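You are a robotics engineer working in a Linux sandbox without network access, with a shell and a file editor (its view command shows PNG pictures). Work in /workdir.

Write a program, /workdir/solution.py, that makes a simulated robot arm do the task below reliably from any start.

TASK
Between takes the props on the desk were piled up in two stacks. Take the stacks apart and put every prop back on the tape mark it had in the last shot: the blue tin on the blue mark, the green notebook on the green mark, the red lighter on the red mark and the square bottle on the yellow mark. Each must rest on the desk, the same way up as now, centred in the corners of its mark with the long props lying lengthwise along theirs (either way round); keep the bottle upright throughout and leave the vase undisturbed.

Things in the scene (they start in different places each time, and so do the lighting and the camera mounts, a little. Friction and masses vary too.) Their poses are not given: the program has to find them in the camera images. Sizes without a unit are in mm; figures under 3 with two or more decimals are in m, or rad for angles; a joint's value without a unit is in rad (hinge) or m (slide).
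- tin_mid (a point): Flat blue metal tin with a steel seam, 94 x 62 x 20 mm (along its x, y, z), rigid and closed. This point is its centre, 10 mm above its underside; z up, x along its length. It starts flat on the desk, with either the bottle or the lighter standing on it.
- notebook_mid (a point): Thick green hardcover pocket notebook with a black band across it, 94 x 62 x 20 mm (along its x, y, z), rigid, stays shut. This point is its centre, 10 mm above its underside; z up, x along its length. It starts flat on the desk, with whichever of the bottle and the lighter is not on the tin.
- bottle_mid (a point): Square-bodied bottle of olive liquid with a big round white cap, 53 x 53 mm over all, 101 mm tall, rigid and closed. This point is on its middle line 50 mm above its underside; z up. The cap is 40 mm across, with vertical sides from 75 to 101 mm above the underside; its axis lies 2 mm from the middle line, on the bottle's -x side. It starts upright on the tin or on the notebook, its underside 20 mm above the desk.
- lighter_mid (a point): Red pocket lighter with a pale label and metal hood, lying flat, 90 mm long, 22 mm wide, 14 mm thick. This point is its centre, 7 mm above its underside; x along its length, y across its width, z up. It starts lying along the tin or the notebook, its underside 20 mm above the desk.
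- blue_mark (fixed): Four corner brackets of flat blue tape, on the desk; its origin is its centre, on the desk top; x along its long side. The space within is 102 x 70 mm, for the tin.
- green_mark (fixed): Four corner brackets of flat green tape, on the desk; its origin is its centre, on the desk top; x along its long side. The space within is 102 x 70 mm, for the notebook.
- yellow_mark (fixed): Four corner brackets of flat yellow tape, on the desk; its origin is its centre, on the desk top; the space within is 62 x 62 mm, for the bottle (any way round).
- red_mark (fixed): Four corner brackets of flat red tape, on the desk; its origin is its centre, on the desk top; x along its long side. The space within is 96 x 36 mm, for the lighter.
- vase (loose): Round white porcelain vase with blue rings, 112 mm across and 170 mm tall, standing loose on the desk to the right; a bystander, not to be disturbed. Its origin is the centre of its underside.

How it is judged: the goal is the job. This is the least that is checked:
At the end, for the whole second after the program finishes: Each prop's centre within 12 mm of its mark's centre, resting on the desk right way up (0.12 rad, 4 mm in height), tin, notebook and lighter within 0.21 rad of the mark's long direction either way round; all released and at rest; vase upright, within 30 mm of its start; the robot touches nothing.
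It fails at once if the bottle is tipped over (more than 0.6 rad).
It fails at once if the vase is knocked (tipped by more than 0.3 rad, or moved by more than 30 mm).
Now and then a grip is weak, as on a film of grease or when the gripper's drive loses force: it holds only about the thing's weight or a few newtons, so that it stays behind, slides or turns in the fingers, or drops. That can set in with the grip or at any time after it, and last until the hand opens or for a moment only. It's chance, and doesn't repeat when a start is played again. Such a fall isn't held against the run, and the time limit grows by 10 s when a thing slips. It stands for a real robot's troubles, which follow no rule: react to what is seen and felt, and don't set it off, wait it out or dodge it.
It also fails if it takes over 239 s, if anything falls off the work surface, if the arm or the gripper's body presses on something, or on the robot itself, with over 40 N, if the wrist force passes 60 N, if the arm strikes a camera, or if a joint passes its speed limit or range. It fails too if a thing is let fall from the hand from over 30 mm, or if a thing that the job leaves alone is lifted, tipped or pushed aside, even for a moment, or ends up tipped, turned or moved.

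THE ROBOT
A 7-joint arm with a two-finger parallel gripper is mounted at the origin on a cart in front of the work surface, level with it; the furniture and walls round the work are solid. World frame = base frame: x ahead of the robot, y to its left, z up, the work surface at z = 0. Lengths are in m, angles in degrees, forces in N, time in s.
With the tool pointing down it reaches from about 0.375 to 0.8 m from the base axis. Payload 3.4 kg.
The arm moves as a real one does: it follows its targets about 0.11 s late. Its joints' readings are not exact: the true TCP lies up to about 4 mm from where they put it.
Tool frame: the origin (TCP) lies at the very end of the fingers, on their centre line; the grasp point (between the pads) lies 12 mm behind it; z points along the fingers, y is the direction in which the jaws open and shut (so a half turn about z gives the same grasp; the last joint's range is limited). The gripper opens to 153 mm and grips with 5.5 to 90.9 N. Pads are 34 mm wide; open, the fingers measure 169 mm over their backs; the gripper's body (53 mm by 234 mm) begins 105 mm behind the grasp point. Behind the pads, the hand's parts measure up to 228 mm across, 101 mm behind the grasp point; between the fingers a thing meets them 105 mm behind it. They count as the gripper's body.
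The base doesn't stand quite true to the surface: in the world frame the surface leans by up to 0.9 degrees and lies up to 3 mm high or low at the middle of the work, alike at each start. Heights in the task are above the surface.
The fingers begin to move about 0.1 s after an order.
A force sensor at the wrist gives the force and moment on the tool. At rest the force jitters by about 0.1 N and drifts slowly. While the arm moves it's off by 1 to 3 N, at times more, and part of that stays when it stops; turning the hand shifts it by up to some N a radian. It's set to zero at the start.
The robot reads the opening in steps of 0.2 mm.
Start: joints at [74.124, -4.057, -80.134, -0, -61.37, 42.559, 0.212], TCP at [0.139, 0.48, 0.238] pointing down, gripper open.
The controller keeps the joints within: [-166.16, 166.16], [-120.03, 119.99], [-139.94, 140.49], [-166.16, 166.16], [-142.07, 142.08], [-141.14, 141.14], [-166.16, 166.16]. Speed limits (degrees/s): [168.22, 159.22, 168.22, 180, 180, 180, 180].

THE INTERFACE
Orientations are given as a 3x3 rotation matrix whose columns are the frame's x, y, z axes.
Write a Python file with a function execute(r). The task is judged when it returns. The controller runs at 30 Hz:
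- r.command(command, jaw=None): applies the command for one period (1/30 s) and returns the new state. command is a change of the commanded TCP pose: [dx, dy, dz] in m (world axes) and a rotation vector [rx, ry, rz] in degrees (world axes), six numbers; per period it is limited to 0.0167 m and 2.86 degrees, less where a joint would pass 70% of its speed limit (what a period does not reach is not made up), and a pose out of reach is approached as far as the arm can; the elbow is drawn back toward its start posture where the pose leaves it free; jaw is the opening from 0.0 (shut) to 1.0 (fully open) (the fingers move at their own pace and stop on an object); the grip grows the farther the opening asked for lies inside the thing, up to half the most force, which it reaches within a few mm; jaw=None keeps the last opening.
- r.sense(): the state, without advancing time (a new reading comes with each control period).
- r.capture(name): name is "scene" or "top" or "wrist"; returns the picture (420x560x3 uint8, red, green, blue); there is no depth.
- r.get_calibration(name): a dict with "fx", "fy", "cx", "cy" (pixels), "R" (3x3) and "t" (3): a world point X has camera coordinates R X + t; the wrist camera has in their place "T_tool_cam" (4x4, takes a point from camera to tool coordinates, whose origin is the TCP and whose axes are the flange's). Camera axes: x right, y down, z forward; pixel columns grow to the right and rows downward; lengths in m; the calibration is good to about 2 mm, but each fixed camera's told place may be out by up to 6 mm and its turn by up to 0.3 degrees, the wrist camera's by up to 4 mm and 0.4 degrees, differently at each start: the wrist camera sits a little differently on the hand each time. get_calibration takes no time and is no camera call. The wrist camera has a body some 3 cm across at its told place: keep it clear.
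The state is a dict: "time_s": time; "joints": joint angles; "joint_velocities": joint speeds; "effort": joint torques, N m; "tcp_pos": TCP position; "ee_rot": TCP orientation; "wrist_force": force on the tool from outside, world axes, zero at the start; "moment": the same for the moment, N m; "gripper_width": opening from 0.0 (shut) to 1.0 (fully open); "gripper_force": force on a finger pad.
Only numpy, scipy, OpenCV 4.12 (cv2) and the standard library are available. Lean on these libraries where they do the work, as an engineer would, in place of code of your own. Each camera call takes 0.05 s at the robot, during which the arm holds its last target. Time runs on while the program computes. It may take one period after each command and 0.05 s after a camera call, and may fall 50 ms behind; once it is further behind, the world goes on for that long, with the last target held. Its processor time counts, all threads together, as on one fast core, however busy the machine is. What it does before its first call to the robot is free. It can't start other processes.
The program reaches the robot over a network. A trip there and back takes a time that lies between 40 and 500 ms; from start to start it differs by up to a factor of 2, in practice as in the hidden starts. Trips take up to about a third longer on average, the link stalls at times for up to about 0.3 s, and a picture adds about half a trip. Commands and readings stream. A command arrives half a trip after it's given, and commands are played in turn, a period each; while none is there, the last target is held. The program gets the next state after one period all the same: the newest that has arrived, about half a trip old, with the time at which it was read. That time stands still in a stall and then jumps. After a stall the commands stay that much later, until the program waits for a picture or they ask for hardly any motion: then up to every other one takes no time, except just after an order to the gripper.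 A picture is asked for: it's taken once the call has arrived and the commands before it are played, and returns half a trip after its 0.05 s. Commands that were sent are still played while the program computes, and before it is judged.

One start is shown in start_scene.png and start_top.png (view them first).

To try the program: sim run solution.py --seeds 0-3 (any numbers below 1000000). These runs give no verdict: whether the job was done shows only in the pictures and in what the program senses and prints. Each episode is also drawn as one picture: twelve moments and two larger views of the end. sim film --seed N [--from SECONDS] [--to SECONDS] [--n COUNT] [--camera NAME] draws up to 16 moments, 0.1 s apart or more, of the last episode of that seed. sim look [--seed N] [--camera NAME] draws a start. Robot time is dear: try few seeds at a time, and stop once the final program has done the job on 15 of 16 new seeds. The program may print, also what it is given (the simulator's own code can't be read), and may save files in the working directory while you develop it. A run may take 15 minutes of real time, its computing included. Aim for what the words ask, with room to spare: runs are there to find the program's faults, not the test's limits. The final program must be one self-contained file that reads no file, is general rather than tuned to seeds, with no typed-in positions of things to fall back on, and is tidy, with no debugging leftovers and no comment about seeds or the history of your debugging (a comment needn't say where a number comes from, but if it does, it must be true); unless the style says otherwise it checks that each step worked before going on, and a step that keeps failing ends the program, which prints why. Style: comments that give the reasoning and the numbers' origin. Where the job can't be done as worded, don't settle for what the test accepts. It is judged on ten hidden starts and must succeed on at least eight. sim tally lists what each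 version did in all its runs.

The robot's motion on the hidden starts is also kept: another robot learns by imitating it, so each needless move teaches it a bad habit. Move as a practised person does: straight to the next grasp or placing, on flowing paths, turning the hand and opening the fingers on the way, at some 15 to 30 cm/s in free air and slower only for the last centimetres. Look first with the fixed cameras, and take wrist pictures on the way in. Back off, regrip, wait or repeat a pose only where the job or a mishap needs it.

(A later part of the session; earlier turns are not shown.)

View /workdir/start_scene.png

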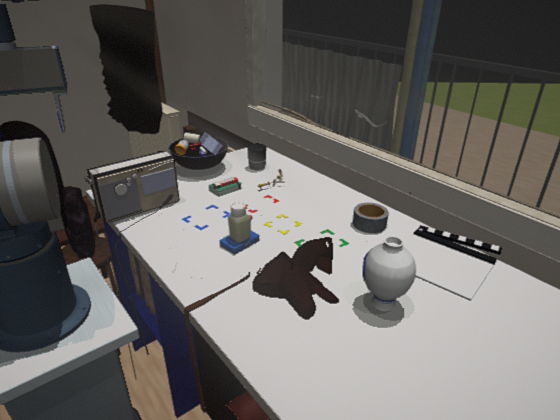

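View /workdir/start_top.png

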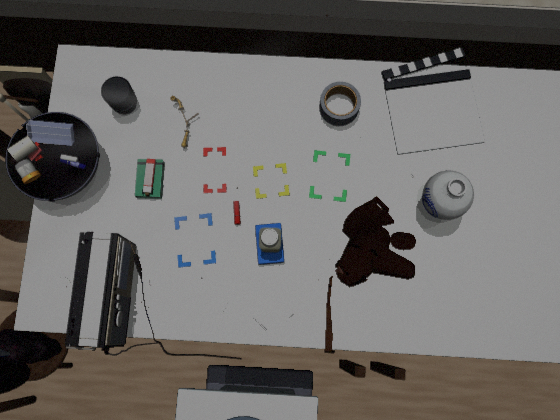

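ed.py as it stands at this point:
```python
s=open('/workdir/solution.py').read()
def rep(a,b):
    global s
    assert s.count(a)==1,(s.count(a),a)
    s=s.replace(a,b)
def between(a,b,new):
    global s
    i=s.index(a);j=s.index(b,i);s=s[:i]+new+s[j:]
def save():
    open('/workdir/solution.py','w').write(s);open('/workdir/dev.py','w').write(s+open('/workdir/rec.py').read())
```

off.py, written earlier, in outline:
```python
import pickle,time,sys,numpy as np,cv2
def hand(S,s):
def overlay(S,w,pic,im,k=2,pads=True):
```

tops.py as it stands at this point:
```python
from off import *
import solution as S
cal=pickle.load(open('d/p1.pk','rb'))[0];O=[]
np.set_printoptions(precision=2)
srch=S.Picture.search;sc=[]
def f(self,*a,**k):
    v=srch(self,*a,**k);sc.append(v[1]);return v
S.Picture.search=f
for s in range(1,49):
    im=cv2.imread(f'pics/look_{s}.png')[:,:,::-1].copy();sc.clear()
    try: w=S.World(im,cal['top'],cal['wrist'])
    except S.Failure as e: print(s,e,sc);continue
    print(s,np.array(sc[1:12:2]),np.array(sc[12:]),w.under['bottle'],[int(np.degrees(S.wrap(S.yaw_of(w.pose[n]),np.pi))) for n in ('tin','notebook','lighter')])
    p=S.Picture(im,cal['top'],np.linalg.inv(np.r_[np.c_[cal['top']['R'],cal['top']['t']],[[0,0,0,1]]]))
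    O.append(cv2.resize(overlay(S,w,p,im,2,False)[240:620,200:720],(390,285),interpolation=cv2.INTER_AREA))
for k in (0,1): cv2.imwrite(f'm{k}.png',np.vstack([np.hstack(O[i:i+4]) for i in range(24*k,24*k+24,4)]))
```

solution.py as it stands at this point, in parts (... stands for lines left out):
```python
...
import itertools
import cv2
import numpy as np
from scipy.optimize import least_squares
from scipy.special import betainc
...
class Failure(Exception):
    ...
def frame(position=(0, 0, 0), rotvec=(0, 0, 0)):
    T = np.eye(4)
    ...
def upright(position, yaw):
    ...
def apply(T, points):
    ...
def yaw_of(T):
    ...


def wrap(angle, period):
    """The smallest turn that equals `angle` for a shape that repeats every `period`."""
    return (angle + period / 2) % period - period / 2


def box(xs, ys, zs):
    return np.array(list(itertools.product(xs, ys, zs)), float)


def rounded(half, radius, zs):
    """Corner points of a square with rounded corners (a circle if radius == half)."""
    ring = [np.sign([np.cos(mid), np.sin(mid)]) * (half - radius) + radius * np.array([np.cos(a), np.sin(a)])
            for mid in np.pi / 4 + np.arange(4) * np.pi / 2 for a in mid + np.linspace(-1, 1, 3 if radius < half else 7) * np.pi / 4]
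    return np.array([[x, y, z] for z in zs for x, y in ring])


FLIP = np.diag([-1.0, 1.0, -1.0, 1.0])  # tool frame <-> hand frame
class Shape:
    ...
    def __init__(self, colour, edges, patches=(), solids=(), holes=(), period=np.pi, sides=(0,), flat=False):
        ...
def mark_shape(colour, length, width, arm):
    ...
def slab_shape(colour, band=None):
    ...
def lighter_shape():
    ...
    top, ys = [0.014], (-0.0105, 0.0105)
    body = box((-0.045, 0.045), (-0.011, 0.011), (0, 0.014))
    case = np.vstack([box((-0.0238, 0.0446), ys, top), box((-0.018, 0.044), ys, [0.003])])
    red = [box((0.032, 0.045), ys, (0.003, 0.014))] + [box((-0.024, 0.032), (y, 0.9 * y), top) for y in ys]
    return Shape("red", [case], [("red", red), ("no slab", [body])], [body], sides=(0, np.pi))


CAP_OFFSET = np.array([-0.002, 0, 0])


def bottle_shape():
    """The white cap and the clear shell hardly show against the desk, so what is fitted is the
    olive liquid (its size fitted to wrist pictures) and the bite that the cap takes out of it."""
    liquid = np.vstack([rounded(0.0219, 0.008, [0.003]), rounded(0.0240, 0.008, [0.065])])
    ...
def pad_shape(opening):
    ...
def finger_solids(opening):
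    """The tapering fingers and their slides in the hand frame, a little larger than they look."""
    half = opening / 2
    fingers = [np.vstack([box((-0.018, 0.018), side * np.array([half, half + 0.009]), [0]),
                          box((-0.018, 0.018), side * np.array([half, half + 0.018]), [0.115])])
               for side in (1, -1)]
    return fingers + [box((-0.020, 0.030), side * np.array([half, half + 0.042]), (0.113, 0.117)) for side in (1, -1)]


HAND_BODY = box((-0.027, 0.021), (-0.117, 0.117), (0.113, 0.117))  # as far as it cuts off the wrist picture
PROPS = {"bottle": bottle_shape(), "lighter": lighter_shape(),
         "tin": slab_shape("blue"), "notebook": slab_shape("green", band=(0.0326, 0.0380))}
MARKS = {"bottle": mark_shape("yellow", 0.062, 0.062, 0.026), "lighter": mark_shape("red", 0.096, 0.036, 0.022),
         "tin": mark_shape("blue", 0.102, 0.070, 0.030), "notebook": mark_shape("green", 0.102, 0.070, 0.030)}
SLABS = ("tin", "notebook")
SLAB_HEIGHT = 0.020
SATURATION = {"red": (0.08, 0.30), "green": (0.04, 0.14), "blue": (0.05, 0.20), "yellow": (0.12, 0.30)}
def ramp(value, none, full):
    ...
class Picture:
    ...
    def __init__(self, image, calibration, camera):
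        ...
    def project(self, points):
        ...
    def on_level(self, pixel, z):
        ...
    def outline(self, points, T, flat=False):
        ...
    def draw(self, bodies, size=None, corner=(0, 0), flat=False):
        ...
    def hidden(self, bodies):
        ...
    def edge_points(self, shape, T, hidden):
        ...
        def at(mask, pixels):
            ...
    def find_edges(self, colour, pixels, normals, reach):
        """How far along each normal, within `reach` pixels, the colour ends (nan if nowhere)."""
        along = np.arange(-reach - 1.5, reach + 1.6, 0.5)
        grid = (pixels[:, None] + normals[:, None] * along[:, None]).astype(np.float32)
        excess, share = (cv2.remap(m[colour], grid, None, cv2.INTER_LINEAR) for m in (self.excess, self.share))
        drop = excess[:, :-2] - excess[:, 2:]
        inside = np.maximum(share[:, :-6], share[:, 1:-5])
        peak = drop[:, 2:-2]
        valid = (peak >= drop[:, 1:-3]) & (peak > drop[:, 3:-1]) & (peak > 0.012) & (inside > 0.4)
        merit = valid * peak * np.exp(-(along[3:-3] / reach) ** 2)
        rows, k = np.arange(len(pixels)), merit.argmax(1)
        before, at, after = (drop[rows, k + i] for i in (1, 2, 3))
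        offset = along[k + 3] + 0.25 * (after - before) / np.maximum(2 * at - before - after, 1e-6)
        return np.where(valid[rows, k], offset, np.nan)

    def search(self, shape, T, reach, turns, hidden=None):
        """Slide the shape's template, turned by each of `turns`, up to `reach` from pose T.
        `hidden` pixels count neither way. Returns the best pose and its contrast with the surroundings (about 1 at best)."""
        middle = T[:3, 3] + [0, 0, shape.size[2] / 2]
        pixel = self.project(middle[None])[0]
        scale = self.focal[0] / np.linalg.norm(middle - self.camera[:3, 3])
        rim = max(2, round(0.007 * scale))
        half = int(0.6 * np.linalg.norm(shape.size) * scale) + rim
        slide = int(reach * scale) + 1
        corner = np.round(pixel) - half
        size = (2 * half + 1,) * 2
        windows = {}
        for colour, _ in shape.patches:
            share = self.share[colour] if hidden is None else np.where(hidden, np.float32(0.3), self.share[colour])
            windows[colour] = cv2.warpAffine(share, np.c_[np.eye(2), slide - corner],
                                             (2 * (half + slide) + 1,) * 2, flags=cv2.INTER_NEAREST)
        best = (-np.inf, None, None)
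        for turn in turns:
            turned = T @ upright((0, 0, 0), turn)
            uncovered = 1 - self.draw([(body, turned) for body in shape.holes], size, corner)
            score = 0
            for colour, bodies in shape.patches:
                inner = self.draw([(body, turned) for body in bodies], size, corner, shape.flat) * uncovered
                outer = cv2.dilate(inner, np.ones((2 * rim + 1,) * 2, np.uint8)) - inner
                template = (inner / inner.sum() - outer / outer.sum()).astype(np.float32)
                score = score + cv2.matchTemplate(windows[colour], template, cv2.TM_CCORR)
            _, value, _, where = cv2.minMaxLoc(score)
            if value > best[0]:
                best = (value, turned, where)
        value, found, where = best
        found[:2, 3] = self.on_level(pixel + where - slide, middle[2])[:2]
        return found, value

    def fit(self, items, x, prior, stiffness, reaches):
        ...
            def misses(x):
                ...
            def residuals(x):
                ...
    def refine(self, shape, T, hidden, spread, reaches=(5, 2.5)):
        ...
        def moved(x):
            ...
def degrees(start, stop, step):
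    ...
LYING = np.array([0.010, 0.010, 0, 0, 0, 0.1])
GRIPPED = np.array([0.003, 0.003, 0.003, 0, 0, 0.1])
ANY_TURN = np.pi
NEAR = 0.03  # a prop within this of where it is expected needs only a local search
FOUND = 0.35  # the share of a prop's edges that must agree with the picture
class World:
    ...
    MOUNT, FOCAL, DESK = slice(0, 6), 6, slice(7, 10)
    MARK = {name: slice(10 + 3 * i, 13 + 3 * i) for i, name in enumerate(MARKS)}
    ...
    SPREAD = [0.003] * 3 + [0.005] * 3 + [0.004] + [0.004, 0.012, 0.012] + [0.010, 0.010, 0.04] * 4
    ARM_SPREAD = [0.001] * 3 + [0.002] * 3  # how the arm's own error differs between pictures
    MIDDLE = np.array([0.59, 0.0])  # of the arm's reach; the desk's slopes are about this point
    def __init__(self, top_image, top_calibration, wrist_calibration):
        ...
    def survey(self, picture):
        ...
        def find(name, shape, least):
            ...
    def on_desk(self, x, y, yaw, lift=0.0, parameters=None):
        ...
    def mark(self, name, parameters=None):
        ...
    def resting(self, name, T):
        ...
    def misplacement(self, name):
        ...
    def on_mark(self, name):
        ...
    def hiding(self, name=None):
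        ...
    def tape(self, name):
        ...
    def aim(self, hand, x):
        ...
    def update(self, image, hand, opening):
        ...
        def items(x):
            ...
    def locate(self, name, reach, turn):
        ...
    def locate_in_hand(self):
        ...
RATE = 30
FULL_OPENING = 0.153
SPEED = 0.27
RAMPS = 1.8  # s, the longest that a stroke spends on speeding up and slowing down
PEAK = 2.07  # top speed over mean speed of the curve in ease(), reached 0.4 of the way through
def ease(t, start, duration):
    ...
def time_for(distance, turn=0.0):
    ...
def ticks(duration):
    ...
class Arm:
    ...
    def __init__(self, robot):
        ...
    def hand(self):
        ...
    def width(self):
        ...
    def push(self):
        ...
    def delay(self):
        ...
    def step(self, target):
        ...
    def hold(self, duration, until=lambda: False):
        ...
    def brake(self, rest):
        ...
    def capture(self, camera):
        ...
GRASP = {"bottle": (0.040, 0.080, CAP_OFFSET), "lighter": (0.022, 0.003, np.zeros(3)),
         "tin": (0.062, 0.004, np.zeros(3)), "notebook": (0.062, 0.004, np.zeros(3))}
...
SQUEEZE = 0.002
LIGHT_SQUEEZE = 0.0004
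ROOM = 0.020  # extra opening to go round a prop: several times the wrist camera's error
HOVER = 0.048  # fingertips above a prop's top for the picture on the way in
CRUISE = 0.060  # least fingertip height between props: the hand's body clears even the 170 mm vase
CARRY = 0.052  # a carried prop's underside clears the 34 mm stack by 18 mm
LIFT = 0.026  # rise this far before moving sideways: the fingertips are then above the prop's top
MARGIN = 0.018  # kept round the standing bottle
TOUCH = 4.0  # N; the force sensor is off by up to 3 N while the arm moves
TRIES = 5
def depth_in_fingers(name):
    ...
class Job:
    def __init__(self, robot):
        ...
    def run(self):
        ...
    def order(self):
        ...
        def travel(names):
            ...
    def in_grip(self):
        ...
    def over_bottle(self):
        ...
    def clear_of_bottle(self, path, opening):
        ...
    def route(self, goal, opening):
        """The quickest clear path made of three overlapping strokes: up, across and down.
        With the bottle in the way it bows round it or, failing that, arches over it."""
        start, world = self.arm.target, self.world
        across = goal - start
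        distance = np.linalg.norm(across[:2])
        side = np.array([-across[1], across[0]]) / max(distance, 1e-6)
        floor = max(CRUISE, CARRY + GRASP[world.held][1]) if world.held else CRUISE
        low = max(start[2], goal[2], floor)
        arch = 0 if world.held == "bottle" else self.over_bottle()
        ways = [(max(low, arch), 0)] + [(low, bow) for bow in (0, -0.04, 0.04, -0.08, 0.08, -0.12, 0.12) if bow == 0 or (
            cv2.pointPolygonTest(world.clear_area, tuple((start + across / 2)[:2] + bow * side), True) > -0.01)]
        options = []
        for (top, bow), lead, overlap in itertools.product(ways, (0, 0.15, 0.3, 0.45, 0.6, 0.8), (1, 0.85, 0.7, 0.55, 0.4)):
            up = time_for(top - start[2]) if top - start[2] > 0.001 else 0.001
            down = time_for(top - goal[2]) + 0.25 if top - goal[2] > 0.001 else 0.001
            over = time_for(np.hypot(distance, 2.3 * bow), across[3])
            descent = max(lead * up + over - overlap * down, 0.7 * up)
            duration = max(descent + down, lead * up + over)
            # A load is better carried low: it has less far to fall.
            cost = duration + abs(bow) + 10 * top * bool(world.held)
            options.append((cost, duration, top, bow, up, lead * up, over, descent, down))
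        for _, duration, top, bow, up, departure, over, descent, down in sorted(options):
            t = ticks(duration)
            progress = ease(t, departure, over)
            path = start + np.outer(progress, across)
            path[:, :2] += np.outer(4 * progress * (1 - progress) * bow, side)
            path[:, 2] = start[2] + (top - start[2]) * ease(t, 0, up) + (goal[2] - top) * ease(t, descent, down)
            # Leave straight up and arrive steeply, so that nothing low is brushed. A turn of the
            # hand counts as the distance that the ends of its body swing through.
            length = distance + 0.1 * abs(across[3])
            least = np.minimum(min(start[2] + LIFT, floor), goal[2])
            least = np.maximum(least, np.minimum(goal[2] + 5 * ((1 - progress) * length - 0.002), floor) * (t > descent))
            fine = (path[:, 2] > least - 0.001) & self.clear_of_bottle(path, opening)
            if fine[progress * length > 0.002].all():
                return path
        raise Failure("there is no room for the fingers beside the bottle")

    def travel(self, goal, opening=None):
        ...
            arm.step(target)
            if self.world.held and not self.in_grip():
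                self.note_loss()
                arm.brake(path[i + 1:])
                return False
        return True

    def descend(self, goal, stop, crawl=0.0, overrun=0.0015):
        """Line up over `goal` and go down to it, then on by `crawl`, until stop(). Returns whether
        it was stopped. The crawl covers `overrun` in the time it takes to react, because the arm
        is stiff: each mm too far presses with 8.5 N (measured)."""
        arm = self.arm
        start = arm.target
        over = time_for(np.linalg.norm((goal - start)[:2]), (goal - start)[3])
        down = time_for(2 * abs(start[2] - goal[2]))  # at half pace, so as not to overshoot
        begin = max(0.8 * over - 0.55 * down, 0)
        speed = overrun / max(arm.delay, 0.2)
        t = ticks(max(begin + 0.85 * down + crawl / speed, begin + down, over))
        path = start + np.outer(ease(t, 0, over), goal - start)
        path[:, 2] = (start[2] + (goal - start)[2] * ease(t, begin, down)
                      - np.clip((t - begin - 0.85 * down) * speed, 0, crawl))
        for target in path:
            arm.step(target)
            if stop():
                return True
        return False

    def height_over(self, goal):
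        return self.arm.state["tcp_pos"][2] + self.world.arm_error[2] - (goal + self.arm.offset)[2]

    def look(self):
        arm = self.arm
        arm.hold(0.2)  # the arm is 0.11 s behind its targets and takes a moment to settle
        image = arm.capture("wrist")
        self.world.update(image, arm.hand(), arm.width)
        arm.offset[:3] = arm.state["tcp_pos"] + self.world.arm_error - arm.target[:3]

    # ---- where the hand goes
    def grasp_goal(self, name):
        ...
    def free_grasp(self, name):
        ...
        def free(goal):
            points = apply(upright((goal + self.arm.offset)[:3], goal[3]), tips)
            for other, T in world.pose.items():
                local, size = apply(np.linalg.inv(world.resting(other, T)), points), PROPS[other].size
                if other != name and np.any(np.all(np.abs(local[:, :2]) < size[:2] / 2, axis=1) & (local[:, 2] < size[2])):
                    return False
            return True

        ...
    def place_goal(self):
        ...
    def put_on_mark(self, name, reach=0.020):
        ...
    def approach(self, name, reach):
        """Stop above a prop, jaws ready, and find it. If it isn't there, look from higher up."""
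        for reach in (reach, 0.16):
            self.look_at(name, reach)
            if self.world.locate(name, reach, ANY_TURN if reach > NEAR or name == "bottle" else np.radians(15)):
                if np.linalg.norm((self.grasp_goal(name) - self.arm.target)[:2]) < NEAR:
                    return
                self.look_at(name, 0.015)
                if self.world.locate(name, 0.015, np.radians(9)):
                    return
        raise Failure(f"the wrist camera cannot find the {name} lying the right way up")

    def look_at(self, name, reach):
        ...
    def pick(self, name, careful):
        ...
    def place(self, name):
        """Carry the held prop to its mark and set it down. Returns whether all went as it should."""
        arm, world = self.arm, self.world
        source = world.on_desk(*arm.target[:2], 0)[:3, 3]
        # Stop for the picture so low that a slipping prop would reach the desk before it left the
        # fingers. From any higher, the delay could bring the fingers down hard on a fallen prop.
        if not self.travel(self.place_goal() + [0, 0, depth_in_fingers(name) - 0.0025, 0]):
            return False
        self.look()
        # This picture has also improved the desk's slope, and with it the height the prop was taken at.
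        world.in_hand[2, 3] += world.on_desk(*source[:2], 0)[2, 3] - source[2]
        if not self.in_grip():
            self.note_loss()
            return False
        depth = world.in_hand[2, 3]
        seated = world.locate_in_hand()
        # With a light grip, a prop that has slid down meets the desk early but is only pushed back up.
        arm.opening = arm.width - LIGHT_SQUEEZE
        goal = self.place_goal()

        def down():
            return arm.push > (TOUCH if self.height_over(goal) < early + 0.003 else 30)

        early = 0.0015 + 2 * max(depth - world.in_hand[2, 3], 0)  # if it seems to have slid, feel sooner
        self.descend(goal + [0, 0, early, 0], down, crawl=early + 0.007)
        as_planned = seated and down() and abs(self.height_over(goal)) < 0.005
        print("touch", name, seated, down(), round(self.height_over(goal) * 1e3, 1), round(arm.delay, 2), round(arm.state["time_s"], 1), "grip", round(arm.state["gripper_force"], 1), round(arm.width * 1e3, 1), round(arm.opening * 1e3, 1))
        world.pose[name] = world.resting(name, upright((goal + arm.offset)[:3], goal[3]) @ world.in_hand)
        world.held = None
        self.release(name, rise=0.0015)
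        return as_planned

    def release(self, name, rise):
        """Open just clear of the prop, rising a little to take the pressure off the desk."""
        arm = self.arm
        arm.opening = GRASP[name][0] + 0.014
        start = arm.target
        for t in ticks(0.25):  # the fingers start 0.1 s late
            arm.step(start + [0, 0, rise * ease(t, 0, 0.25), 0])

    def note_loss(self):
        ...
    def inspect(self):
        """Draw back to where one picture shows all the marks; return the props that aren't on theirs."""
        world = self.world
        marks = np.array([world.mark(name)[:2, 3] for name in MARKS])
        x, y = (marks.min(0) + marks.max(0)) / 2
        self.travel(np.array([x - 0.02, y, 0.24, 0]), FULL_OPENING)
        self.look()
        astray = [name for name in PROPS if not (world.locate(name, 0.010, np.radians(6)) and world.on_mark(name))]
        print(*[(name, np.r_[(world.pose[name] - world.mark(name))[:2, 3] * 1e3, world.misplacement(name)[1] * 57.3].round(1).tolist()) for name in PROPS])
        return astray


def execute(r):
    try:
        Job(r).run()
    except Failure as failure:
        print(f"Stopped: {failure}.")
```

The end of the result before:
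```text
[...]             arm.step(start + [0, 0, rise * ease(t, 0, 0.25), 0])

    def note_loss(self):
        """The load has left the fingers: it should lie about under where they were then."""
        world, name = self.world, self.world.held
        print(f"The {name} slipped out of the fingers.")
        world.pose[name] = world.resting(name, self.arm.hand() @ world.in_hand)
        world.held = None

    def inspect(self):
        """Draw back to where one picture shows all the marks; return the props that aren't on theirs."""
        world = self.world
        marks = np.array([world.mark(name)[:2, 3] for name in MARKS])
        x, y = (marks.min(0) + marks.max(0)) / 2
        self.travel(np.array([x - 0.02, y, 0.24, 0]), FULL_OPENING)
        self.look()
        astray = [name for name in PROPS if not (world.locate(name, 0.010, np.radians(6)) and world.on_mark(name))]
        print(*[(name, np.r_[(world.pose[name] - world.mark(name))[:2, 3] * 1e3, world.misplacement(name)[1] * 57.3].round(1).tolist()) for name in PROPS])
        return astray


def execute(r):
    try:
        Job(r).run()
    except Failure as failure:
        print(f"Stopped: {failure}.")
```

```bash
cd /workdir; sed -n 274,708p solution.py
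```

```text
            share = self.share[colour] if hidden is None else np.where(hidden, np.float32(0.3), self.share[colour])
            windows[colour] = cv2.warpAffine(share, np.c_[np.eye(2), slide - corner],
                                             (2 * (half + slide) + 1,) * 2, flags=cv2.INTER_NEAREST)
        best = (-np.inf, None, None)
        for turn in turns:
            turned = T @ upright((0, 0, 0), turn)
            uncovered = 1 - self.draw([(body, turned) for body in shape.holes], size, corner)
            score = 0
            for colour, bodies in shape.patches:
                inner = self.draw([(body, turned) for body in bodies], size, corner, shape.flat) * uncovered
                outer = cv2.dilate(inner, np.ones((2 * rim + 1,) * 2, np.uint8)) - inner
                template = (inner / inner.sum() - outer / outer.sum()).astype(np.float32)
                score = score + cv2.matchTemplate(windows[colour], template, cv2.TM_CCORR)
            _, value, _, where = cv2.minMaxLoc(score)
            if value > best[0]:
                best = (value, turned, where)
        value, found, where = best
        found[:2, 3] = self.on_level(pixel + where - slide, middle[2])[:2]
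        return found, value

    def fit(self, items, x, prior, stiffness, reaches):
        """Adjust parameters x until the shapes' edges lie on the picture's.

        items(x) sets up the camera and returns (shape, pose, hidden mask) triples. The prior
        costs |stiffness @ (x - prior)|^2. Returns x, its information matrix, and for each
        shape the share of its visible edge points that ended up on an edge.
        """
        for reach in reaches:
            matches, counts = [], []
            for shape, T, hidden in items(x):
                points, normals, _ = self.edge_points(shape, T, hidden)
                pixels = self.project(apply(T, points))
                offset = self.find_edges(shape.colour, pixels, normals, reach) if len(points) else np.zeros(0)
                ok = np.isfinite(offset)
                matches.append((points[ok], normals[ok], (pixels[ok] * normals[ok]).sum(1) + offset[ok]))
                counts.append(len(points))

            def misses(x):
                return [(self.project(apply(T, points)) * normals).sum(1) - target
                        for (_, T, _), (points, normals, target) in zip(items(x), matches)]

            def residuals(x):
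                # A Cauchy loss on the edges alone. Neighbouring points err alike, so each
                # counts as good to 1.5 pixels only.
                width = reach / 3
                miss = np.concatenate(misses(x)) / width
                return np.r_[np.sign(miss) * np.sqrt(np.log1p(miss ** 2)) * width / 1.5, stiffness @ (x - prior)]

            result = least_squares(residuals, x, x_scale="jac", ftol=3e-3, max_nfev=6)
            x = result.x
        agreement = [np.sum(np.clip(1 - (miss / 2) ** 2, 0, 1)) / max(count, 20) for miss, count in zip(misses(x), counts)]
        return x, result.jac.T @ result.jac, agreement

    def refine(self, shape, T, hidden, spread, reaches=(5, 2.5)):
        """Fit one shape's pose T, given its expected error in place and turn (0: not free).
        Returns the share of its edges that agree, and the pose."""
        free = np.eye(6)[:, np.nonzero(spread)[0]] * spread[:, None]

        def moved(x):
            return T @ frame(*np.split(free @ x, 2))

        zero = np.zeros(free.shape[1])
        x, _, (agreement,) = self.fit(lambda x: [(shape, moved(x), hidden)], zero, zero, np.eye(len(zero)), reaches)
        return agreement, moved(x)


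# ------------------------------------------------------------------------------- world model

def degrees(start, stop, step):
    return np.radians(np.arange(start, stop, step))


LYING = np.array([0.010, 0.010, 0, 0, 0, 0.1])
GRIPPED = np.array([0.003, 0.003, 0.003, 0, 0, 0.1])
ANY_TURN = np.pi
NEAR = 0.03  # a prop within this of where it is expected needs only a local search
FOUND = 0.35  # the share of a prop's edges that must agree with the picture


class World:
    """What is known of the desk, the marks, the props and the wrist camera's true mounting.

    Everything that stays put is one parameter vector with an information matrix, which each
    wrist picture refines: the pads show how the camera sits, the marks how the desk lies.
    """
    MOUNT, FOCAL, DESK = slice(0, 6), 6, slice(7, 10)
    MARK = {name: slice(10 + 3 * i, 13 + 3 * i) for i, name in enumerate(MARKS)}
    # Expected errors, from the task's bounds: the mount's place and turn, the focal length,
    # the desk's height and slopes, and each mark as the top camera sees it.
    SPREAD = [0.003] * 3 + [0.005] * 3 + [0.004] + [0.004, 0.012, 0.012] + [0.010, 0.010, 0.04] * 4
    ARM_SPREAD = [0.001] * 3 + [0.002] * 3  # how the arm's own error differs between pictures
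    MIDDLE = np.array([0.59, 0.0])  # of the arm's reach; the desk's slopes are about this point

    def __init__(self, top_image, top_calibration, wrist_calibration):
        self.wrist = wrist_calibration
        self.x = np.zeros(22)
        self.information = np.diag(1 / np.square(self.SPREAD))
        self.pose = {}  # of each prop that is not in the hand
        self.held, self.in_hand = None, None  # the prop in the hand, and its pose in the hand frame
        self.arm_error = np.zeros(3)  # true minus reported hand position at the last picture
        self.seen = set()  # marks that the wrist camera has seen
        self.picture = self.hand = self.opening = None
        camera = np.eye(4)
        camera[:3, :3], camera[:3, 3] = top_calibration["R"], top_calibration["t"]
        self.survey(Picture(top_image, top_calibration, np.linalg.inv(camera)))

    def survey(self, picture):
        """Find the marks and the stacks, anywhere within reach, in the top picture."""
        def find(name, shape, least):
            T, _ = picture.search(shape, upright([*self.MIDDLE, 0], 0), 0.36, np.arange(0, shape.period * len(shape.sides), 0.14))
            T, score = picture.search(shape, T, 0.008, degrees(-8, 9, 2))
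            if score < least:
                raise Failure(f"the top camera does not show the {name}")
            return T

        for name, shape in MARKS.items():
            _, T = picture.refine(shape, find(f"{shape.colour} mark", shape, 0.25), picture.hidden([]), LYING, (2,))
            self.x[self.MARK[name]] = *T[:2, 3], yaw_of(T)
        for name in SLABS:
            self.pose[name] = find(name, PROPS[name], 0.15)
        # Try both ways of sharing the bottle and the lighter between the slabs.
        turns = {"bottle": degrees(0, 90, 6), "lighter": np.r_[degrees(-40, 41, 5), degrees(140, 221, 5)]}
        found = {(name, slab): picture.search(PROPS[name], self.pose[slab] @ frame((0, 0, SLAB_HEIGHT)),
                                              0.025, turns[name]) for name in turns for slab in SLABS}
        slabs = max((SLABS, SLABS[::-1]), key=lambda s: found["bottle", s[0]][1] + found["lighter", s[1]][1])
        self.under = dict(zip(turns, slabs))
        for name, slab in self.under.items():
            self.pose[name] = found[name, slab][0]
        # The places the props start on and go to span the part of the desk known to be clear.
        places = [self.mark(name)[:2, 3] for name in MARKS] + [self.pose[name][:2, 3] for name in SLABS]
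        self.clear_area = cv2.convexHull(np.float32(places))

    def on_desk(self, x, y, yaw, lift=0.0, parameters=None):
        """The pose of something that lies level with the desk, `lift` above it."""
        height, dx, dy = (self.x if parameters is None else parameters)[self.DESK]
        z = height + dx * (x - self.MIDDLE[0]) + dy * (y - self.MIDDLE[1])
        return frame((x, y, z + lift), (dy, -dx, 0)) @ upright((0, 0, 0), yaw)

    def mark(self, name, parameters=None):
        return self.on_desk(*(self.x if parameters is None else parameters)[self.MARK[name]], 0, parameters)

    def resting(self, name, T):
        """Pose T brought to rest: on a slab if the prop's centre is over one, else on the desk."""
        stacked = name not in SLABS and any(
            np.all(np.abs(apply(np.linalg.inv(self.pose[slab]), T[:3, 3])[:2]) < PROPS[slab].size[:2] / 2)
            for slab in SLABS if slab in self.pose)
        return self.on_desk(T[0, 3], T[1, 3], yaw_of(T), SLAB_HEIGHT * stacked)

    def misplacement(self, name):
        """A prop's distance from its mark's centre and its angle to it."""
        T, mark = self.pose[name], self.mark(name)
        return np.linalg.norm(T[:3, 3] - mark[:3, 3]), abs(wrap(yaw_of(T) - yaw_of(mark), PROPS[name].period))

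    def on_mark(self, name):
        """The brackets leave 3 to 4.5 mm of play, and a picture from afar errs by up to 2 mm.
        The bottle may stand any way round."""
        distance, angle = self.misplacement(name)
        return distance < 0.0055 and (angle < 0.08 or name == "bottle")

    def hiding(self, name=None):
        """The bodies that can hide the named prop (or, with no name, the marks) from the wrist camera."""
        poses = dict(self.pose)
        if self.held:
            poses[self.held] = self.hand @ self.in_hand
        tops = {other: T[2, 3] + PROPS[other].size[2] for other, T in poses.items()}
        bodies = [(body, self.hand) for body in finger_solids(self.opening) + [HAND_BODY]]
        for other, T in poses.items():
            if name is None or tops[other] > tops[name] + 0.003:
                bodies += [(body, T) for body in PROPS[other].solids]
        return bodies

    def tape(self, name):
        """Where the last picture shows the named prop's mark."""
        mask = self.picture.draw([(bracket, self.mark(name)) for bracket in MARKS[name].edges], flat=True)
        return cv2.dilate(mask, np.ones((3, 3), np.uint8)) > 0

    def aim(self, hand, x):
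        """Put the picture's camera where it is with the hand at this pose."""
        self.hand = hand
        self.picture.camera = hand @ FLIP @ self.wrist["T_tool_cam"] @ frame(x[:3], x[3:6])
        self.picture.focal = np.array([self.wrist["fx"], self.wrist["fy"]]) * (1 + x[self.FOCAL])

    def update(self, image, hand, opening):
        """Take in a wrist picture made with the hand at the reported pose `hand`."""
        picture = self.picture = Picture(image, self.wrist, None)
        self.opening = opening
        self.aim(hand, self.x)
        hidden = picture.hidden(self.hiding())
        marks = [name for name in MARKS if picture.edge_points(MARKS[name], self.mark(name), hidden)[2] > 0.25]
        start = np.r_[self.x, np.zeros(6)]
        for name in marks:
            if name not in self.seen:
                T, _ = picture.search(MARKS[name], self.mark(name), 0.022, degrees(-4, 5, 2), hidden)
                start[self.MARK[name]] = *T[:2, 3], yaw_of(T)
        if marks and not self.seen:
            # The top camera's error is much the same everywhere, so correct the rest with it.
            shift = np.median([(start[:22] - self.x)[self.MARK[name]][:2] for name in marks], axis=0)
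            for name in MARKS:
                self.x[self.MARK[name]][:2] += shift
                self.pose[name][:2, 3] += shift
            hidden = picture.hidden(self.hiding())
        pads, body_only = pad_shape(opening), picture.hidden([(HAND_BODY, hand)])

        def items(x):
            self.aim(hand @ frame(x[22:25], x[25:]), x)
            return ([(MARKS[name], self.mark(name, x), hidden) for name in marks]
                    + [(pads, self.hand, body_only)] * (self.held is None))

        if not marks and self.held:
            return
        information = np.diag(np.r_[np.zeros(22), 1 / np.square(self.ARM_SPREAD)])
        information[:22, :22] = self.information
        x, information, agreement = picture.fit(items, start, np.r_[self.x, np.zeros(6)],
                                                np.linalg.cholesky(information).T,
                                                (5, 2.5) if self.seen else (12, 6, 2.5))
        self.x = x[:22]
        self.information = np.linalg.inv(np.linalg.inv(information)[:22, :22])
        self.arm_error = hand[:3, :3] @ x[22:25]
        self.seen.update(name for name, share in zip(marks, agreement) if share > 0.6)
        self.agreement = dict(zip(marks + ["pads"], agreement))

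    def locate(self, name, reach, turn):
        """Find a prop in the last wrist picture, within `reach` and `turn` of where it was
        thought to be. Returns whether it was found."""
        shape, picture, before = PROPS[name], self.picture, self.pose[name]
        # The bottle's four sides differ too little for the template; only the edges tell them apart.
        template_sides, edge_sides = ([0], shape.sides) if name == "bottle" else (shape.sides, [0])
        turn = min(turn, shape.period / 2)
        turns = np.add.outer(template_sides, np.linspace(-turn, turn, 2 * round(turn / 0.09) + 1)).ravel()
        # The pads and the prop's own mark share its colour and must not draw the template.
        ignored = picture.hidden([(body, self.hand) for body in finger_solids(self.opening) + [HAND_BODY]])
        tape = self.tape(name)
        # A dropped prop may lie on the tape, or near a look-alike that has to be ruled out first.
        for ignore_tape in (True, False, False, True) if reach > NEAR else (True,):
            mask = ignored | (tape & ignore_tape)
            T = self.resting(name, picture.search(shape, self.resting(name, before), reach, turns, mask)[0])
            # Once more, finely, now that the perspective and the height are right.
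            T = self.pose[name] = self.resting(name, picture.search(shape, T, 0.008, degrees(-4, 5, 2), mask)[0])
            hidden = picture.hidden(self.hiding(name)) | tape
            agreement, self.pose[name] = max((picture.refine(shape, T @ upright((0, 0, 0), side), hidden, LYING)
                                              for side in edge_sides), key=lambda fit: fit[0])
            self.last = agreement
            if agreement > FOUND:
                return True
            ignored |= picture.hidden([(body, T) for body in shape.solids])
        self.pose[name] = before
        return False

    def locate_in_hand(self):
        """Measure how the held prop sits in the hand. Returns whether it is as it was gripped."""
        shape, T = PROPS[self.held], self.hand @ self.in_hand
        hidden = self.picture.hidden(self.hiding(self.held)) | self.tape(self.held)
        fits = [self.picture.refine(shape, T, hidden, GRIPPED)]
        if self.held == "bottle" and fits[0][0] < 0.75:  # only the bottle can twist in the pads
            twisted = (self.picture.refine(shape, T @ upright((0, 0, 0), turn), hidden, GRIPPED)
                       for turn in np.radians([-36, -18, 18, 36]))
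            fits += [fit for fit in twisted if fit[0] > 0.75]
        agreement, T = max(fits, key=lambda fit: fit[0])
        self.last = agreement
        if agreement < FOUND:
            return False
        T = np.linalg.inv(self.hand) @ T
        moved, turned = T[:3, 3] - self.in_hand[:3, 3], wrap(yaw_of(T) - yaw_of(self.in_hand), np.pi)
        print("in hand", self.held, round(agreement, 2), moved * 1e3, np.degrees(turned).round(1))
        # The grasp tells the depth about as well as this view does, so take the mean of the two.
        self.in_hand = upright(self.in_hand[:3, 3] + moved * [1, 1, 0.5], yaw_of(T))
        return np.linalg.norm(moved) < 0.005


# ------------------------------------------------------------------------------------ motion

RATE = 30
FULL_OPENING = 0.153
SPEED = 0.27
RAMPS = 1.8  # s, the longest that a stroke spends on speeding up and slowing down
PEAK = 2.07  # top speed over mean speed of the curve in ease(), reached 0.4 of the way through


def ease(t, start, duration):
    """Smooth progress from 0 to 1, slowing down for longer than it speeds up, because the arm
    rings at about 1.3 Hz after a sharper stop. Time beyond RAMPS is spent at the peak speed."""
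    ramps = min(duration, RAMPS)
    cruised = np.clip(t - start - 0.4 * ramps, 0, duration - ramps)
    progress = betainc(3, 4, np.clip((t - start - cruised) / ramps, 0, 1)) + PEAK * cruised / ramps
    return progress / (1 + PEAK * (duration - ramps) / ramps)


def time_for(distance, turn=0.0):
    """The duration of a stroke: long ones cruise at SPEED, short ones and turns are unhurried."""
    cruising = distance / SPEED + RAMPS * (1 - 1 / PEAK)
    return max(min(0.7 + distance / 0.2, cruising), 0.7 + abs(turn) / 0.8)


def ticks(duration):
    return np.arange(1, np.ceil(duration * RATE) + 1) / RATE


class Arm:
    """Plays paths of (x, y, z, yaw) targets with the hand pointing down."""

    def __init__(self, robot):
        self.robot = robot
        self.state = robot.sense()
        self.rotation = self.hand()[:3, :3]
        self.target = np.append(self.state["tcp_pos"], yaw_of(self.hand()))
        self.offset = np.zeros(4)  # where the hand really comes to rest, less its target
        self.opening = FULL_OPENING
        self.waits = []
        self.rest_force = 0.0

    def hand(self):
        """The hand frame as last reported."""
        T = np.eye(4)
        T[:3, :3], T[:3, 3] = self.state["ee_rot"], self.state["tcp_pos"]
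        return T @ FLIP

    @property
    def width(self):
        return self.state["gripper_width"] * FULL_OPENING

    @property
    def push(self):
        """The upward force on the hand, over what it was at the last stop."""
        return self.state["wrist_force"][2] - self.rest_force

    @property
    def delay(self):
        """From an order to seeing its effect: one trip (a picture takes one and a half, plus
        its 0.05 s) and the arm's own lag."""
        return max(np.median(self.waits) - 0.05, 0) / 1.5 + 0.15

    def step(self, target):
        rotation = upright((0, 0, 0), target[3])[:3, :3]
        turn = np.degrees(cv2.Rodrigues(rotation @ self.rotation.T)[0][:, 0])
        self.state = self.robot.command(np.r_[target[:3] - self.target[:3], turn], self.opening / FULL_OPENING)
        self.target, self.rotation = np.array(target), rotation

    def hold(self, duration, until=lambda: False):
        for _ in ticks(duration):
            if until():
                return True
            self.step(self.target)
        return until()

    def brake(self, rest):
        """Come to a halt along the rest of a path, within 0.4 s."""
        rest = np.vstack([self.target, rest])
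        for index in np.cumsum(1 - ease(ticks(0.4), 0, 0.4)):
            self.step([np.interp(index, np.arange(len(rest)), column) for column in rest.T])

    def capture(self, camera):
        before = self.state["time_s"]
        image = self.robot.capture(camera)
        self.state = self.robot.sense()
        self.waits.append(self.state["time_s"] - before)
        self.rest_force = self.state["wrist_force"][2]
        return image


# --------------------------------------------------------------------------------------- job

# How each prop is held: the width between the pads, the fingertips' height above its underside,
# and the point held. The fingertips stay 3 to 5 mm above the support, or the cap's lower rim.
GRASP = {"bottle": (0.040, 0.080, CAP_OFFSET), "lighter": (0.022, 0.003, np.zeros(3)),
         "tin": (0.062, 0.004, np.zeros(3)), "notebook": (0.062, 0.004, np.zeros(3))}
# The grip grows by about 45 N for each mm that the jaws are ordered inside a prop, up to 45 N (measured).
SQUEEZE = 0.002
LIGHT_SQUEEZE = 0.0004
ROOM = 0.020  # extra opening to go round a prop: several times the wrist camera's error
HOVER = 0.048  # fingertips above a prop's top for the picture on the way in
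CRUISE = 0.060  # least fingertip height between props: the hand's body clears even the 170 mm vase
CARRY = 0.052  # a carried prop's underside clears the 34 mm stack by 18 mm
LIFT = 0.026  # rise this far before moving sideways: the fingertips are then above the prop's top
MARGIN = 0.018  # kept round the standing bottle
TOUCH = 4.0  # N; the force sensor is off by up to 3 N while the arm moves
TRIES = 5


def depth_in_fingers(name):
    return PROPS[name].size[2] - GRASP[name][1]


class Job:
    def __init__(self, robot):
        self.arm = Arm(robot)
        self.world = World(self.arm.capture("top"), robot.get_calibration("top"), robot.get_calibration("wrist"))
        self.blocked = 0  # how often the fingers have met something beside the present prop

    def run(self):
        for name in self.order():
            self.put_on_mark(name)
        for _ in range(TRIES):
            astray = self.inspect()
            if not astray:
                print("All four props are on their marks.")
                return
            if not any([self.put_on_mark(name, reach=0.05) for name in astray]):
                return
        raise Failure(f"still off the mark: {', '.join(astray)}")

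    def order(self):
        """The bottle goes first: on its stack it is taller than the hand's body is high when the
        fingers work at the desk. The others follow in the order with the least empty travel."""
        world = self.world

        def travel(names):
            return sum(np.linalg.norm(world.pose[b][:2, 3] - world.mark(a)[:2, 3]) for a, b in zip(names, names[1:]))

        return min((("bottle",) + rest for rest in itertools.permutations(("lighter",) + SLABS)
                    if rest.index("lighter") < rest.index(world.under["lighter"])), key=travel)

    # ---- moving

    def in_grip(self):
        """With nothing between them, the pads close in to the ordered opening."""
        return self.arm.width > self.arm.opening + 0.4 * SQUEEZE

    def over_bottle(self):
        """A fingertip height at which to pass over the bottle, with some to spare for a rounded path."""
        return self.world.pose["bottle"][2, 3] + PROPS["bottle"].size[2] + MARGIN + 0.012

    def clear_of_bottle(self, path, opening):
        """For each point of a path, whether the fingers and their load are beside or above the bottle."""
        world = self.world
        if world.held == "bottle":
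            return np.ones(len(path), bool)
        bottle = world.pose["bottle"][:3, 3]
        half_length = PROPS[world.held].size[0] / 2 + abs(world.in_hand[0, 3]) if world.held else 0.018
        dx, dy = (bottle[:2] - path[:, :2]).T
        cos, sin = np.cos(path[:, 3]), np.sin(path[:, 3])
        # The fingers are about 12 mm thick at that height, and the bottle's corners reach 35 mm.
        gap = np.hypot(np.maximum(np.abs(cos * dx + sin * dy) - half_length, 0),
                       np.maximum(np.abs(cos * dy - sin * dx) - opening / 2 - 0.012, 0)) - 0.035
        above = path[:, 2] > bottle[2] + PROPS["bottle"].size[2] + MARGIN
        # The goal itself may lie closer to the bottle than the margin.
```

```bash
cd /workdir; python3 - <<'E'
from ed import *
between("    ring = [np.sign","    return np.array([[x, y, z] for z in zs",'''    arc = np.linspace(-1, 1, 3 if radius < half else 7) * np.pi / 4
    ring = [np.sign([np.cos(mid), np.sin(mid)]) * (half - radius) + radius * np.array([np.cos(a), np.sin(a)])
            for mid in degrees(45, 360, 90) for a in mid + arc]
''')
rep('''def degrees(start, stop, step):
    return np.radians(np.arange(start, stop, step))


LYING = np.array([0.010, 0.010, 0, 0, 0, 0.1])
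''','''# Expected errors in place and turn of a thing that lies on something, and of one in the fingers.
LYING = np.array([0.010, 0.010, 0, 0, 0, 0.1])
''')
rep("def box(xs",'''def degrees(start, stop, step):
    return np.radians(np.arange(start, stop, step))


def box(xs''')
rep("CAP_OFFSET = np.array([-0.002, 0, 0])","CAP_OFFSET = np.array([-0.002, 0, 0])  # of the cap's axis from the bottle's middle line")
rep('''    return fingers + [box((-0.020, 0.030), side * np.array([half, half + 0.042]), (0.113, 0.117)) for side in (1, -1)]''',
'''    slides = [box((-0.020, 0.030), side * np.array([half, half + 0.042]), (0.113, 0.117)) for side in (1, -1)]
    return fingers + slides''')
rep('''Returns the best pose and its contrast with the surroundings (about 1 at best)."""''','''Returns the best pose and its contrast with its
        surroundings (up to 1 for each of the shape's patches)."""''')
rep('''            share = self.share[colour] if hidden is None else np.where(hidden, np.float32(0.3), self.share[colour])
''','''            share = np.where(hidden, np.float32(0.3), self.share[colour])
''')
rep("turns, hidden=None):","turns, hidden=False):")
rep('''        drop = excess[:, :-2] - excess[:, 2:]
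''','''        # The steepest drop that has the colour on its inner side, near ones preferred, to a
        # fraction of a pixel by a parabola through it.
        drop = excess[:, :-2] - excess[:, 2:]
''')
rep('''        agreement = [np.sum(np.clip(1 - (miss / 2) ** 2, 0, 1)) / max(count, 20) for miss, count in zip(misses(x), counts)]''',
'''        agreement = [np.clip(1 - (miss / 2) ** 2, 0, 1).sum() / max(count, 20)
                     for miss, count in zip(misses(x), counts)]''')
rep("    MOUNT, FOCAL, DESK = slice(0, 6), 6, slice(7, 10)","    SHIFT, TURN, FOCAL, DESK = slice(0, 3), slice(3, 6), 6, slice(7, 10)")
rep("frame(x[:3], x[3:6])","frame(x[self.SHIFT], x[self.TURN])")
rep('''    # Expected errors, from the task's bounds: the mount's place and turn, the focal length,
    # the desk's height and slopes, and each mark as the top camera sees it.''','''    # Expected errors, about the size of the task's bounds: the mount's shift and turn, the focal
    # length, the desk's height and slopes, and each mark (x, y, yaw) as the top camera sees it.''')
rep('''            T, _ = picture.search(shape, upright([*self.MIDDLE, 0], 0), 0.36, np.arange(0, shape.period * len(shape.sides), 0.14))
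''','''            turns = np.arange(0, shape.period * len(shape.sides), np.radians(8))
            T, _ = picture.search(shape, upright([*self.MIDDLE, 0], 0), 0.36, turns)
''')
rep('''        stacked = name not in SLABS and any(
            np.all(np.abs(apply(np.linalg.inv(self.pose[slab]), T[:3, 3])[:2]) < PROPS[slab].size[:2] / 2)
            for slab in SLABS if slab in self.pose)
''','''        stacked = any(np.all(np.abs(apply(np.linalg.inv(self.pose[slab]), T[:3, 3])[:2]) < PROPS[slab].size[:2] / 2)
                      for slab in SLABS if slab in self.pose and slab != name)
''')
rep('''                self.pose[name][:2, 3] += shift
''','''            for T in self.pose.values():
                T[:2, 3] += shift
''')
rep('''        start = np.r_[self.x, np.zeros(6)]
''','''        if not marks and self.held:  # the load hides the pads' edges too
            return
        start = np.r_[self.x, np.zeros(6)]  # with the arm's error at this picture appended
''')
rep('''        if not marks and self.held:
            return
        information''','''        information''')
rep('''        self.agreement = dict(zip(marks + ["pads"], agreement))
''','')
rep("            self.last = agreement\n","")
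rep("        self.last = agreement\n","")
between("        moved, turned = T[:3, 3]","        # The grasp tells","        moved = T[:3, 3] - self.in_hand[:3, 3]\n")
between("    def run(self)","    def order",'''    def run(self):
        for name in self.order():
            self.put_on_mark(name)
        for _ in range(TRIES):
            # Whatever looks wrong from afar gets a close look, and is moved only if that agrees.
            moved = [name for name in self.inspect() if self.put_on_mark(name, reach=0.05)]
            if not moved:
                break
        else:
            raise Failure(f"the {moved[0]} does not stay on its mark")
        for name in PROPS:
            distance, angle = self.world.misplacement(name)
            print(f"The {name} is on its mark: {distance * 1000:.1f} mm and {np.degrees(angle):.1f} degrees off.")

''')
between("        ways = [(max(low","            up = time_for",'''        bows = [bow for bow in (-0.04, 0.04, -0.08, 0.08, -0.12, 0.12)
                if cv2.pointPolygonTest(world.clear_area, tuple((start + across / 2)[:2] + bow * side), True) > -0.01]
        ways = [(low, 0), (max(low, arch), 0)] + [(low, bow) for bow in bows]
        # How far into the rise the hand sets off, and how much of the descent it makes on the way.
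        leads, overlaps = (0, 0.15, 0.3, 0.45, 0.6, 0.8, 1), (1, 0.85, 0.7, 0.55, 0.4, 0)
        options = []
        for (top, bow), lead, overlap in itertools.product(ways, leads, overlaps):
''')
rep("time_for(np.hypot(distance, 2.3 * bow), across[3])","time_for(np.hypot(distance, 2.3 * bow), across[3])  # about the length of the bowed path")
rep("time_for(top - goal[2]) + 0.25 if top - goal[2] > 0.001 else 0.001","time_for(top - goal[2]) + 0.25 if top - goal[2] > 0.001 else 0.001  # ends at a picture")
between("            least = np.minimum(min(start","            fine =",'''            funnel = np.minimum(goal[2] + 5 * ((1 - progress) * length - 0.002), floor)
            least = np.maximum(min(start[2] + LIFT, floor, goal[2]), funnel * (t > descent))
''')
rep('''                if other != name and np.any(np.all(np.abs(local[:, :2]) < size[:2] / 2, axis=1) & (local[:, 2] < size[2])):''',
'''                inside = np.all(np.abs(local[:, :2]) < size[:2] / 2, axis=1) & (local[:, 2] < size[2])
                if other != name and inside.any():''')
rep("cannot find the {name} lying the right way up","cannot find the {name} the right way up")
rep('''    def look(self):
''','''    def look(self):
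        """Take a wrist picture and update the world with it."""
''')
rep('''    def height_over(self, goal):
''','''    def height_over(self, goal):
        """How far the hand was above a target when last reported."""
''')
between("        source = world.on_desk(*arm","    def release(",'''        source = world.on_desk(*arm.target[:2], 0)[:3, 3]
        # Stop for the picture so low that a slipping prop would reach the desk before it left the
        # fingers. From any higher, the delay could bring the fingers down hard on a fallen prop.
        hover = depth_in_fingers(name) - 0.0025
        if not self.travel(self.place_goal() + [0, 0, hover, 0]):
            return False
        self.look()
        if not self.in_grip():
            self.note_loss()
            return False
        # This picture has also improved the desk's slope, and with it the height the prop was taken at.
        world.in_hand[2, 3] += world.on_desk(*source[:2], 0)[2, 3] - source[2]
        depth = world.in_hand[2, 3]
        seated = world.locate_in_hand()
        # With a light grip, a prop that slides down now and meets the desk early is only pushed back up.
        arm.opening = max(arm.width, GRASP[name][0] - 0.0002) - LIGHT_SQUEEZE
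        goal = self.place_goal()
        # Feel for the desk from just above it; sooner if the prop has slid, all the way if it has shifted much.
        early = 0.0015 + 2 * max(depth - world.in_hand[2, 3], 0) if seated else arm.target[2] - goal[2]

        def touching():
            return arm.push > (TOUCH if self.height_over(goal) < early + 0.003 else 30)

        touched = self.descend(goal + [0, 0, early, 0], touching, early + 0.007, 0.0015 if seated else 0.003)
        as_planned = seated and touched and abs(self.height_over(goal)) < 0.005
        if not as_planned:
            print(f"The {name} was not set down as planned and needs another look.")
        world.pose[name] = world.resting(name, upright((goal + arm.offset)[:3], goal[3]) @ world.in_hand)
        world.held = None
        self.release(name, rise=0.0015)
        return as_planned

''')
rep("stop, crawl=0.0, overrun=0.0015):","stop, crawl, overrun):")
between("        astray = [name for name in PROPS if not","\n\ndef execute","        return [name for name in PROPS if not (world.locate(name, 0.010, np.radians(6)) and world.on_mark(name))]\n")
rep("SPEED = 0.27\n","SPEED = 0.27  # m/s in free air\n")
rep("RATE = 30\n","RATE = 30  # commands per second\n")
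save()
E
awk 'length>120{print FILENAME": "FNR}' solution.py
cat > dry.py <<'E'
from off import *
import solution as S
cal,pics,_=pickle.load(open('d/p1.pk','rb'))
sift=cv2.SIFT_create(contrastThreshold=0.01)
def feat(im):
    g=cv2.cvtColor(im,cv2.COLOR_RGB2GRAY);g=(g*(150/np.percentile(g,75))).clip(0,255).astype('u1');m=np.zeros_like(g);m[40:350,60:500]=1
    return sift.detectAndCompute(g,m)
k0,d0=feat(pics[0][1])
class R:
    def __init__(s,im): s.im=im;s.st=dict(pics[0][2]);s.P=[];s.job=None
    def sense(s): return s.st
    def get_calibration(s,n): return cal[n]
    def capture(s,n): s.st=dict(s.st,time_s=s.st['time_s']+.7);return s.im
    def command(s,c,jaw):
        st=s.st=dict(s.st);st['tcp_pos']=st['tcp_pos']+c[:3];st['ee_rot']=cv2.Rodrigues(np.radians(c[3:]))[0]@st['ee_rot'];st['time_s']+=1/30
        w=jaw*.153;g=[x for x in (.04,.022,.062) if 0<x-w<.0021];st['gripper_width']=(g[0] if g else w)/.153;st['gripper_force']=45*bool(g)
        W=s.job.world;st['wrist_force']=np.array([0,0,8.*bool(W.held and st['tcp_pos'][2]+W.in_hand[2,3]<-.0003)])
        s.P.append((hand(S,st),np.linalg.norm(c[:3])*30,np.linalg.norm(c[3:])*30,W.held));return st
S.World.update=lambda *a:None;S.World.locate=lambda *a:True;S.World.locate_in_hand=lambda *a:True
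import io,contextlib
for s in range(1,49):
    im=cv2.imread(f'pics/look_{s}.png')[:,:,::-1].copy();k,d=feat(im)
    m=[a for a,b in cv2.BFMatcher().knnMatch(d,d0,k=2) if a.distance<.8*b.distance]
    H,inl=cv2.findHomography(np.float32([k[a.queryIdx].pt for a in m]),np.float32([k0[a.trainIdx].pt for a in m]),cv2.RANSAC,1.2)
    r=R(cv2.warpPerspective(im,H,(560,420)));j=r.job=S.Job(r);o=io.StringIO()
    try:
        with contextlib.redirect_stdout(o): j.run()
    except S.Failure as e: print(s,e)
    B=np.r_[S.box(np.linspace(-.027,.027,4),np.linspace(-.117,.117,9),[.113]),S.box((-.017,.017),(-.05,.05),[0])]
    X=np.array([S.apply(p[0],B) for p in r.P]);g=np.linalg.norm(np.maximum(np.maximum([.23,.295,-1]-X,X-[.471,.4,.151]),0),axis=2).min()
    rad=min(np.hypot(*p[0][:2,3]) for p in r.P)
    print(s,'T%.0f radio %.0f rad %.2f v %.2f w %.0f hi %d'%(r.st['time_s'],g*1e3,rad,max(p[1] for p in r.P),max(p[2] for p in r.P),len({p[3] for p in r.P if p[3] not in (None,'bottle') and p[0][2,3]>.1})),o.getvalue().count('\n'),end=' |\n'[1:] if s%3==0 else ' | ')
E
python3 dry.py
```

```text
1 T43 radio 15 rad 0.46 v 0.36 w 50 hi 1 4 | 2 T44 radio 29 rad 0.47 v 0.34 w 51 hi 0 4 | 3 T42 radio 19 rad 0.43 v 0.36 w 54 hi 0 4|
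4 T45 radio 28 rad 0.42 v 0.30 w 27 hi 1 4 | 5 T44 radio 56 rad 0.38 v 0.33 w 54 hi 0 4 | 6 T44 radio 33 rad 0.44 v 0.28 w 37 hi 0 4|
7 T45 radio 10 rad 0.39 v 0.30 w 52 hi 0 4 | 8 T44 radio 5 rad 0.44 v 0.34 w 52 hi 0 4 | 9 T44 radio 7 rad 0.45 v 0.36 w 56 hi 0 4|
10 T45 radio 39 rad 0.42 v 0.35 w 54 hi 0 4 | 11 T44 radio 17 rad 0.43 v 0.30 w 52 hi 1 4 | 12 T44 radio 30 rad 0.44 v 0.31 w 39 hi 2 4|
13 T44 radio 45 rad 0.47 v 0.31 w 50 hi 0 4 | 14 T43 radio 50 rad 0.44 v 0.33 w 48 hi 0 4 | 15 T44 radio 16 rad 0.38 v 0.34 w 55 hi 1 4|
16 T44 radio 18 rad 0.38 v 0.33 w 44 hi 1 4 | 17 T44 radio 10 rad 0.41 v 0.34 w 43 hi 1 4 | 18 T43 radio 26 rad 0.44 v 0.33 w 35 hi 0 4|
19 T45 radio 15 rad 0.46 v 0.33 w 38 hi 0 4 | 20 T44 radio 28 rad 0.47 v 0.29 w 56 hi 1 4 | 21 T44 radio 35 rad 0.48 v 0.35 w 41 hi 0 4|
22 T44 radio 32 rad 0.38 v 0.36 w 45 hi 0 4 | 23 T43 radio 22 rad 0.47 v 0.33 w 47 hi 0 4 | 24 T44 radio 41 rad 0.39 v 0.36 w 27 hi 0 4|
25 T44 radio 60 rad 0.45 v 0.35 w 48 hi 0 4 | 26 T44 radio 16 rad 0.37 v 0.30 w 52 hi 0 4 | 27 T43 radio 58 rad 0.39 v 0.33 w 53 hi 0 4|
28 T44 radio 37 rad 0.44 v 0.32 w 31 hi 0 4 | 29 T45 radio 22 rad 0.41 v 0.33 w 54 hi 0 4 | 30 T44 radio 27 rad 0.46 v 0.36 w 43 hi 0 4|
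31 T43 radio 26 rad 0.43 v 0.35 w 39 hi 0 4 | 32 T44 radio 50 rad 0.48 v 0.31 w 51 hi 0 4 | 33 T44 radio 15 rad 0.42 v 0.32 w 33 hi 0 4|
34 T44 radio 26 rad 0.44 v 0.31 w 44 hi 0 4 | 35 T44 radio 15 rad 0.44 v 0.35 w 49 hi 0 4 | 36 T45 radio 34 rad 0.45 v 0.35 w 56 hi 1 4|
37 T43 radio 26 rad 0.47 v 0.31 w 46 hi 0 4 | 38 T44 radio 23 rad 0.44 v 0.36 w 36 hi 0 4 | 39 T45 radio 41 rad 0.42 v 0.34 w 30 hi 0 4|
40 T44 radio 24 rad 0.42 v 0.34 w 57 hi 0 4 | 41 T46 radio 38 rad 0.41 v 0.34 w 42 hi 0 4 | 42 T43 radio 61 rad 0.44 v 0.36 w 50 hi 0 4|
43 T44 radio 28 rad 0.45 v 0.32 w 39 hi 0 4 | 44 T43 radio 31 rad 0.39 v 0.34 w 50 hi 0 4 | 45 T45 radio 49 rad 0.41 v 0.34 w 41 hi 0 4|
46 T44 radio 37 rad 0.45 v 0.36 w 52 hi 0 4 | 47 T44 radio 20 rad 0.39 v 0.31 w 50 hi 1 4 | 48 T45 radio 45 rad 0.42 v 0.29 w 41 hi 1 4|
```

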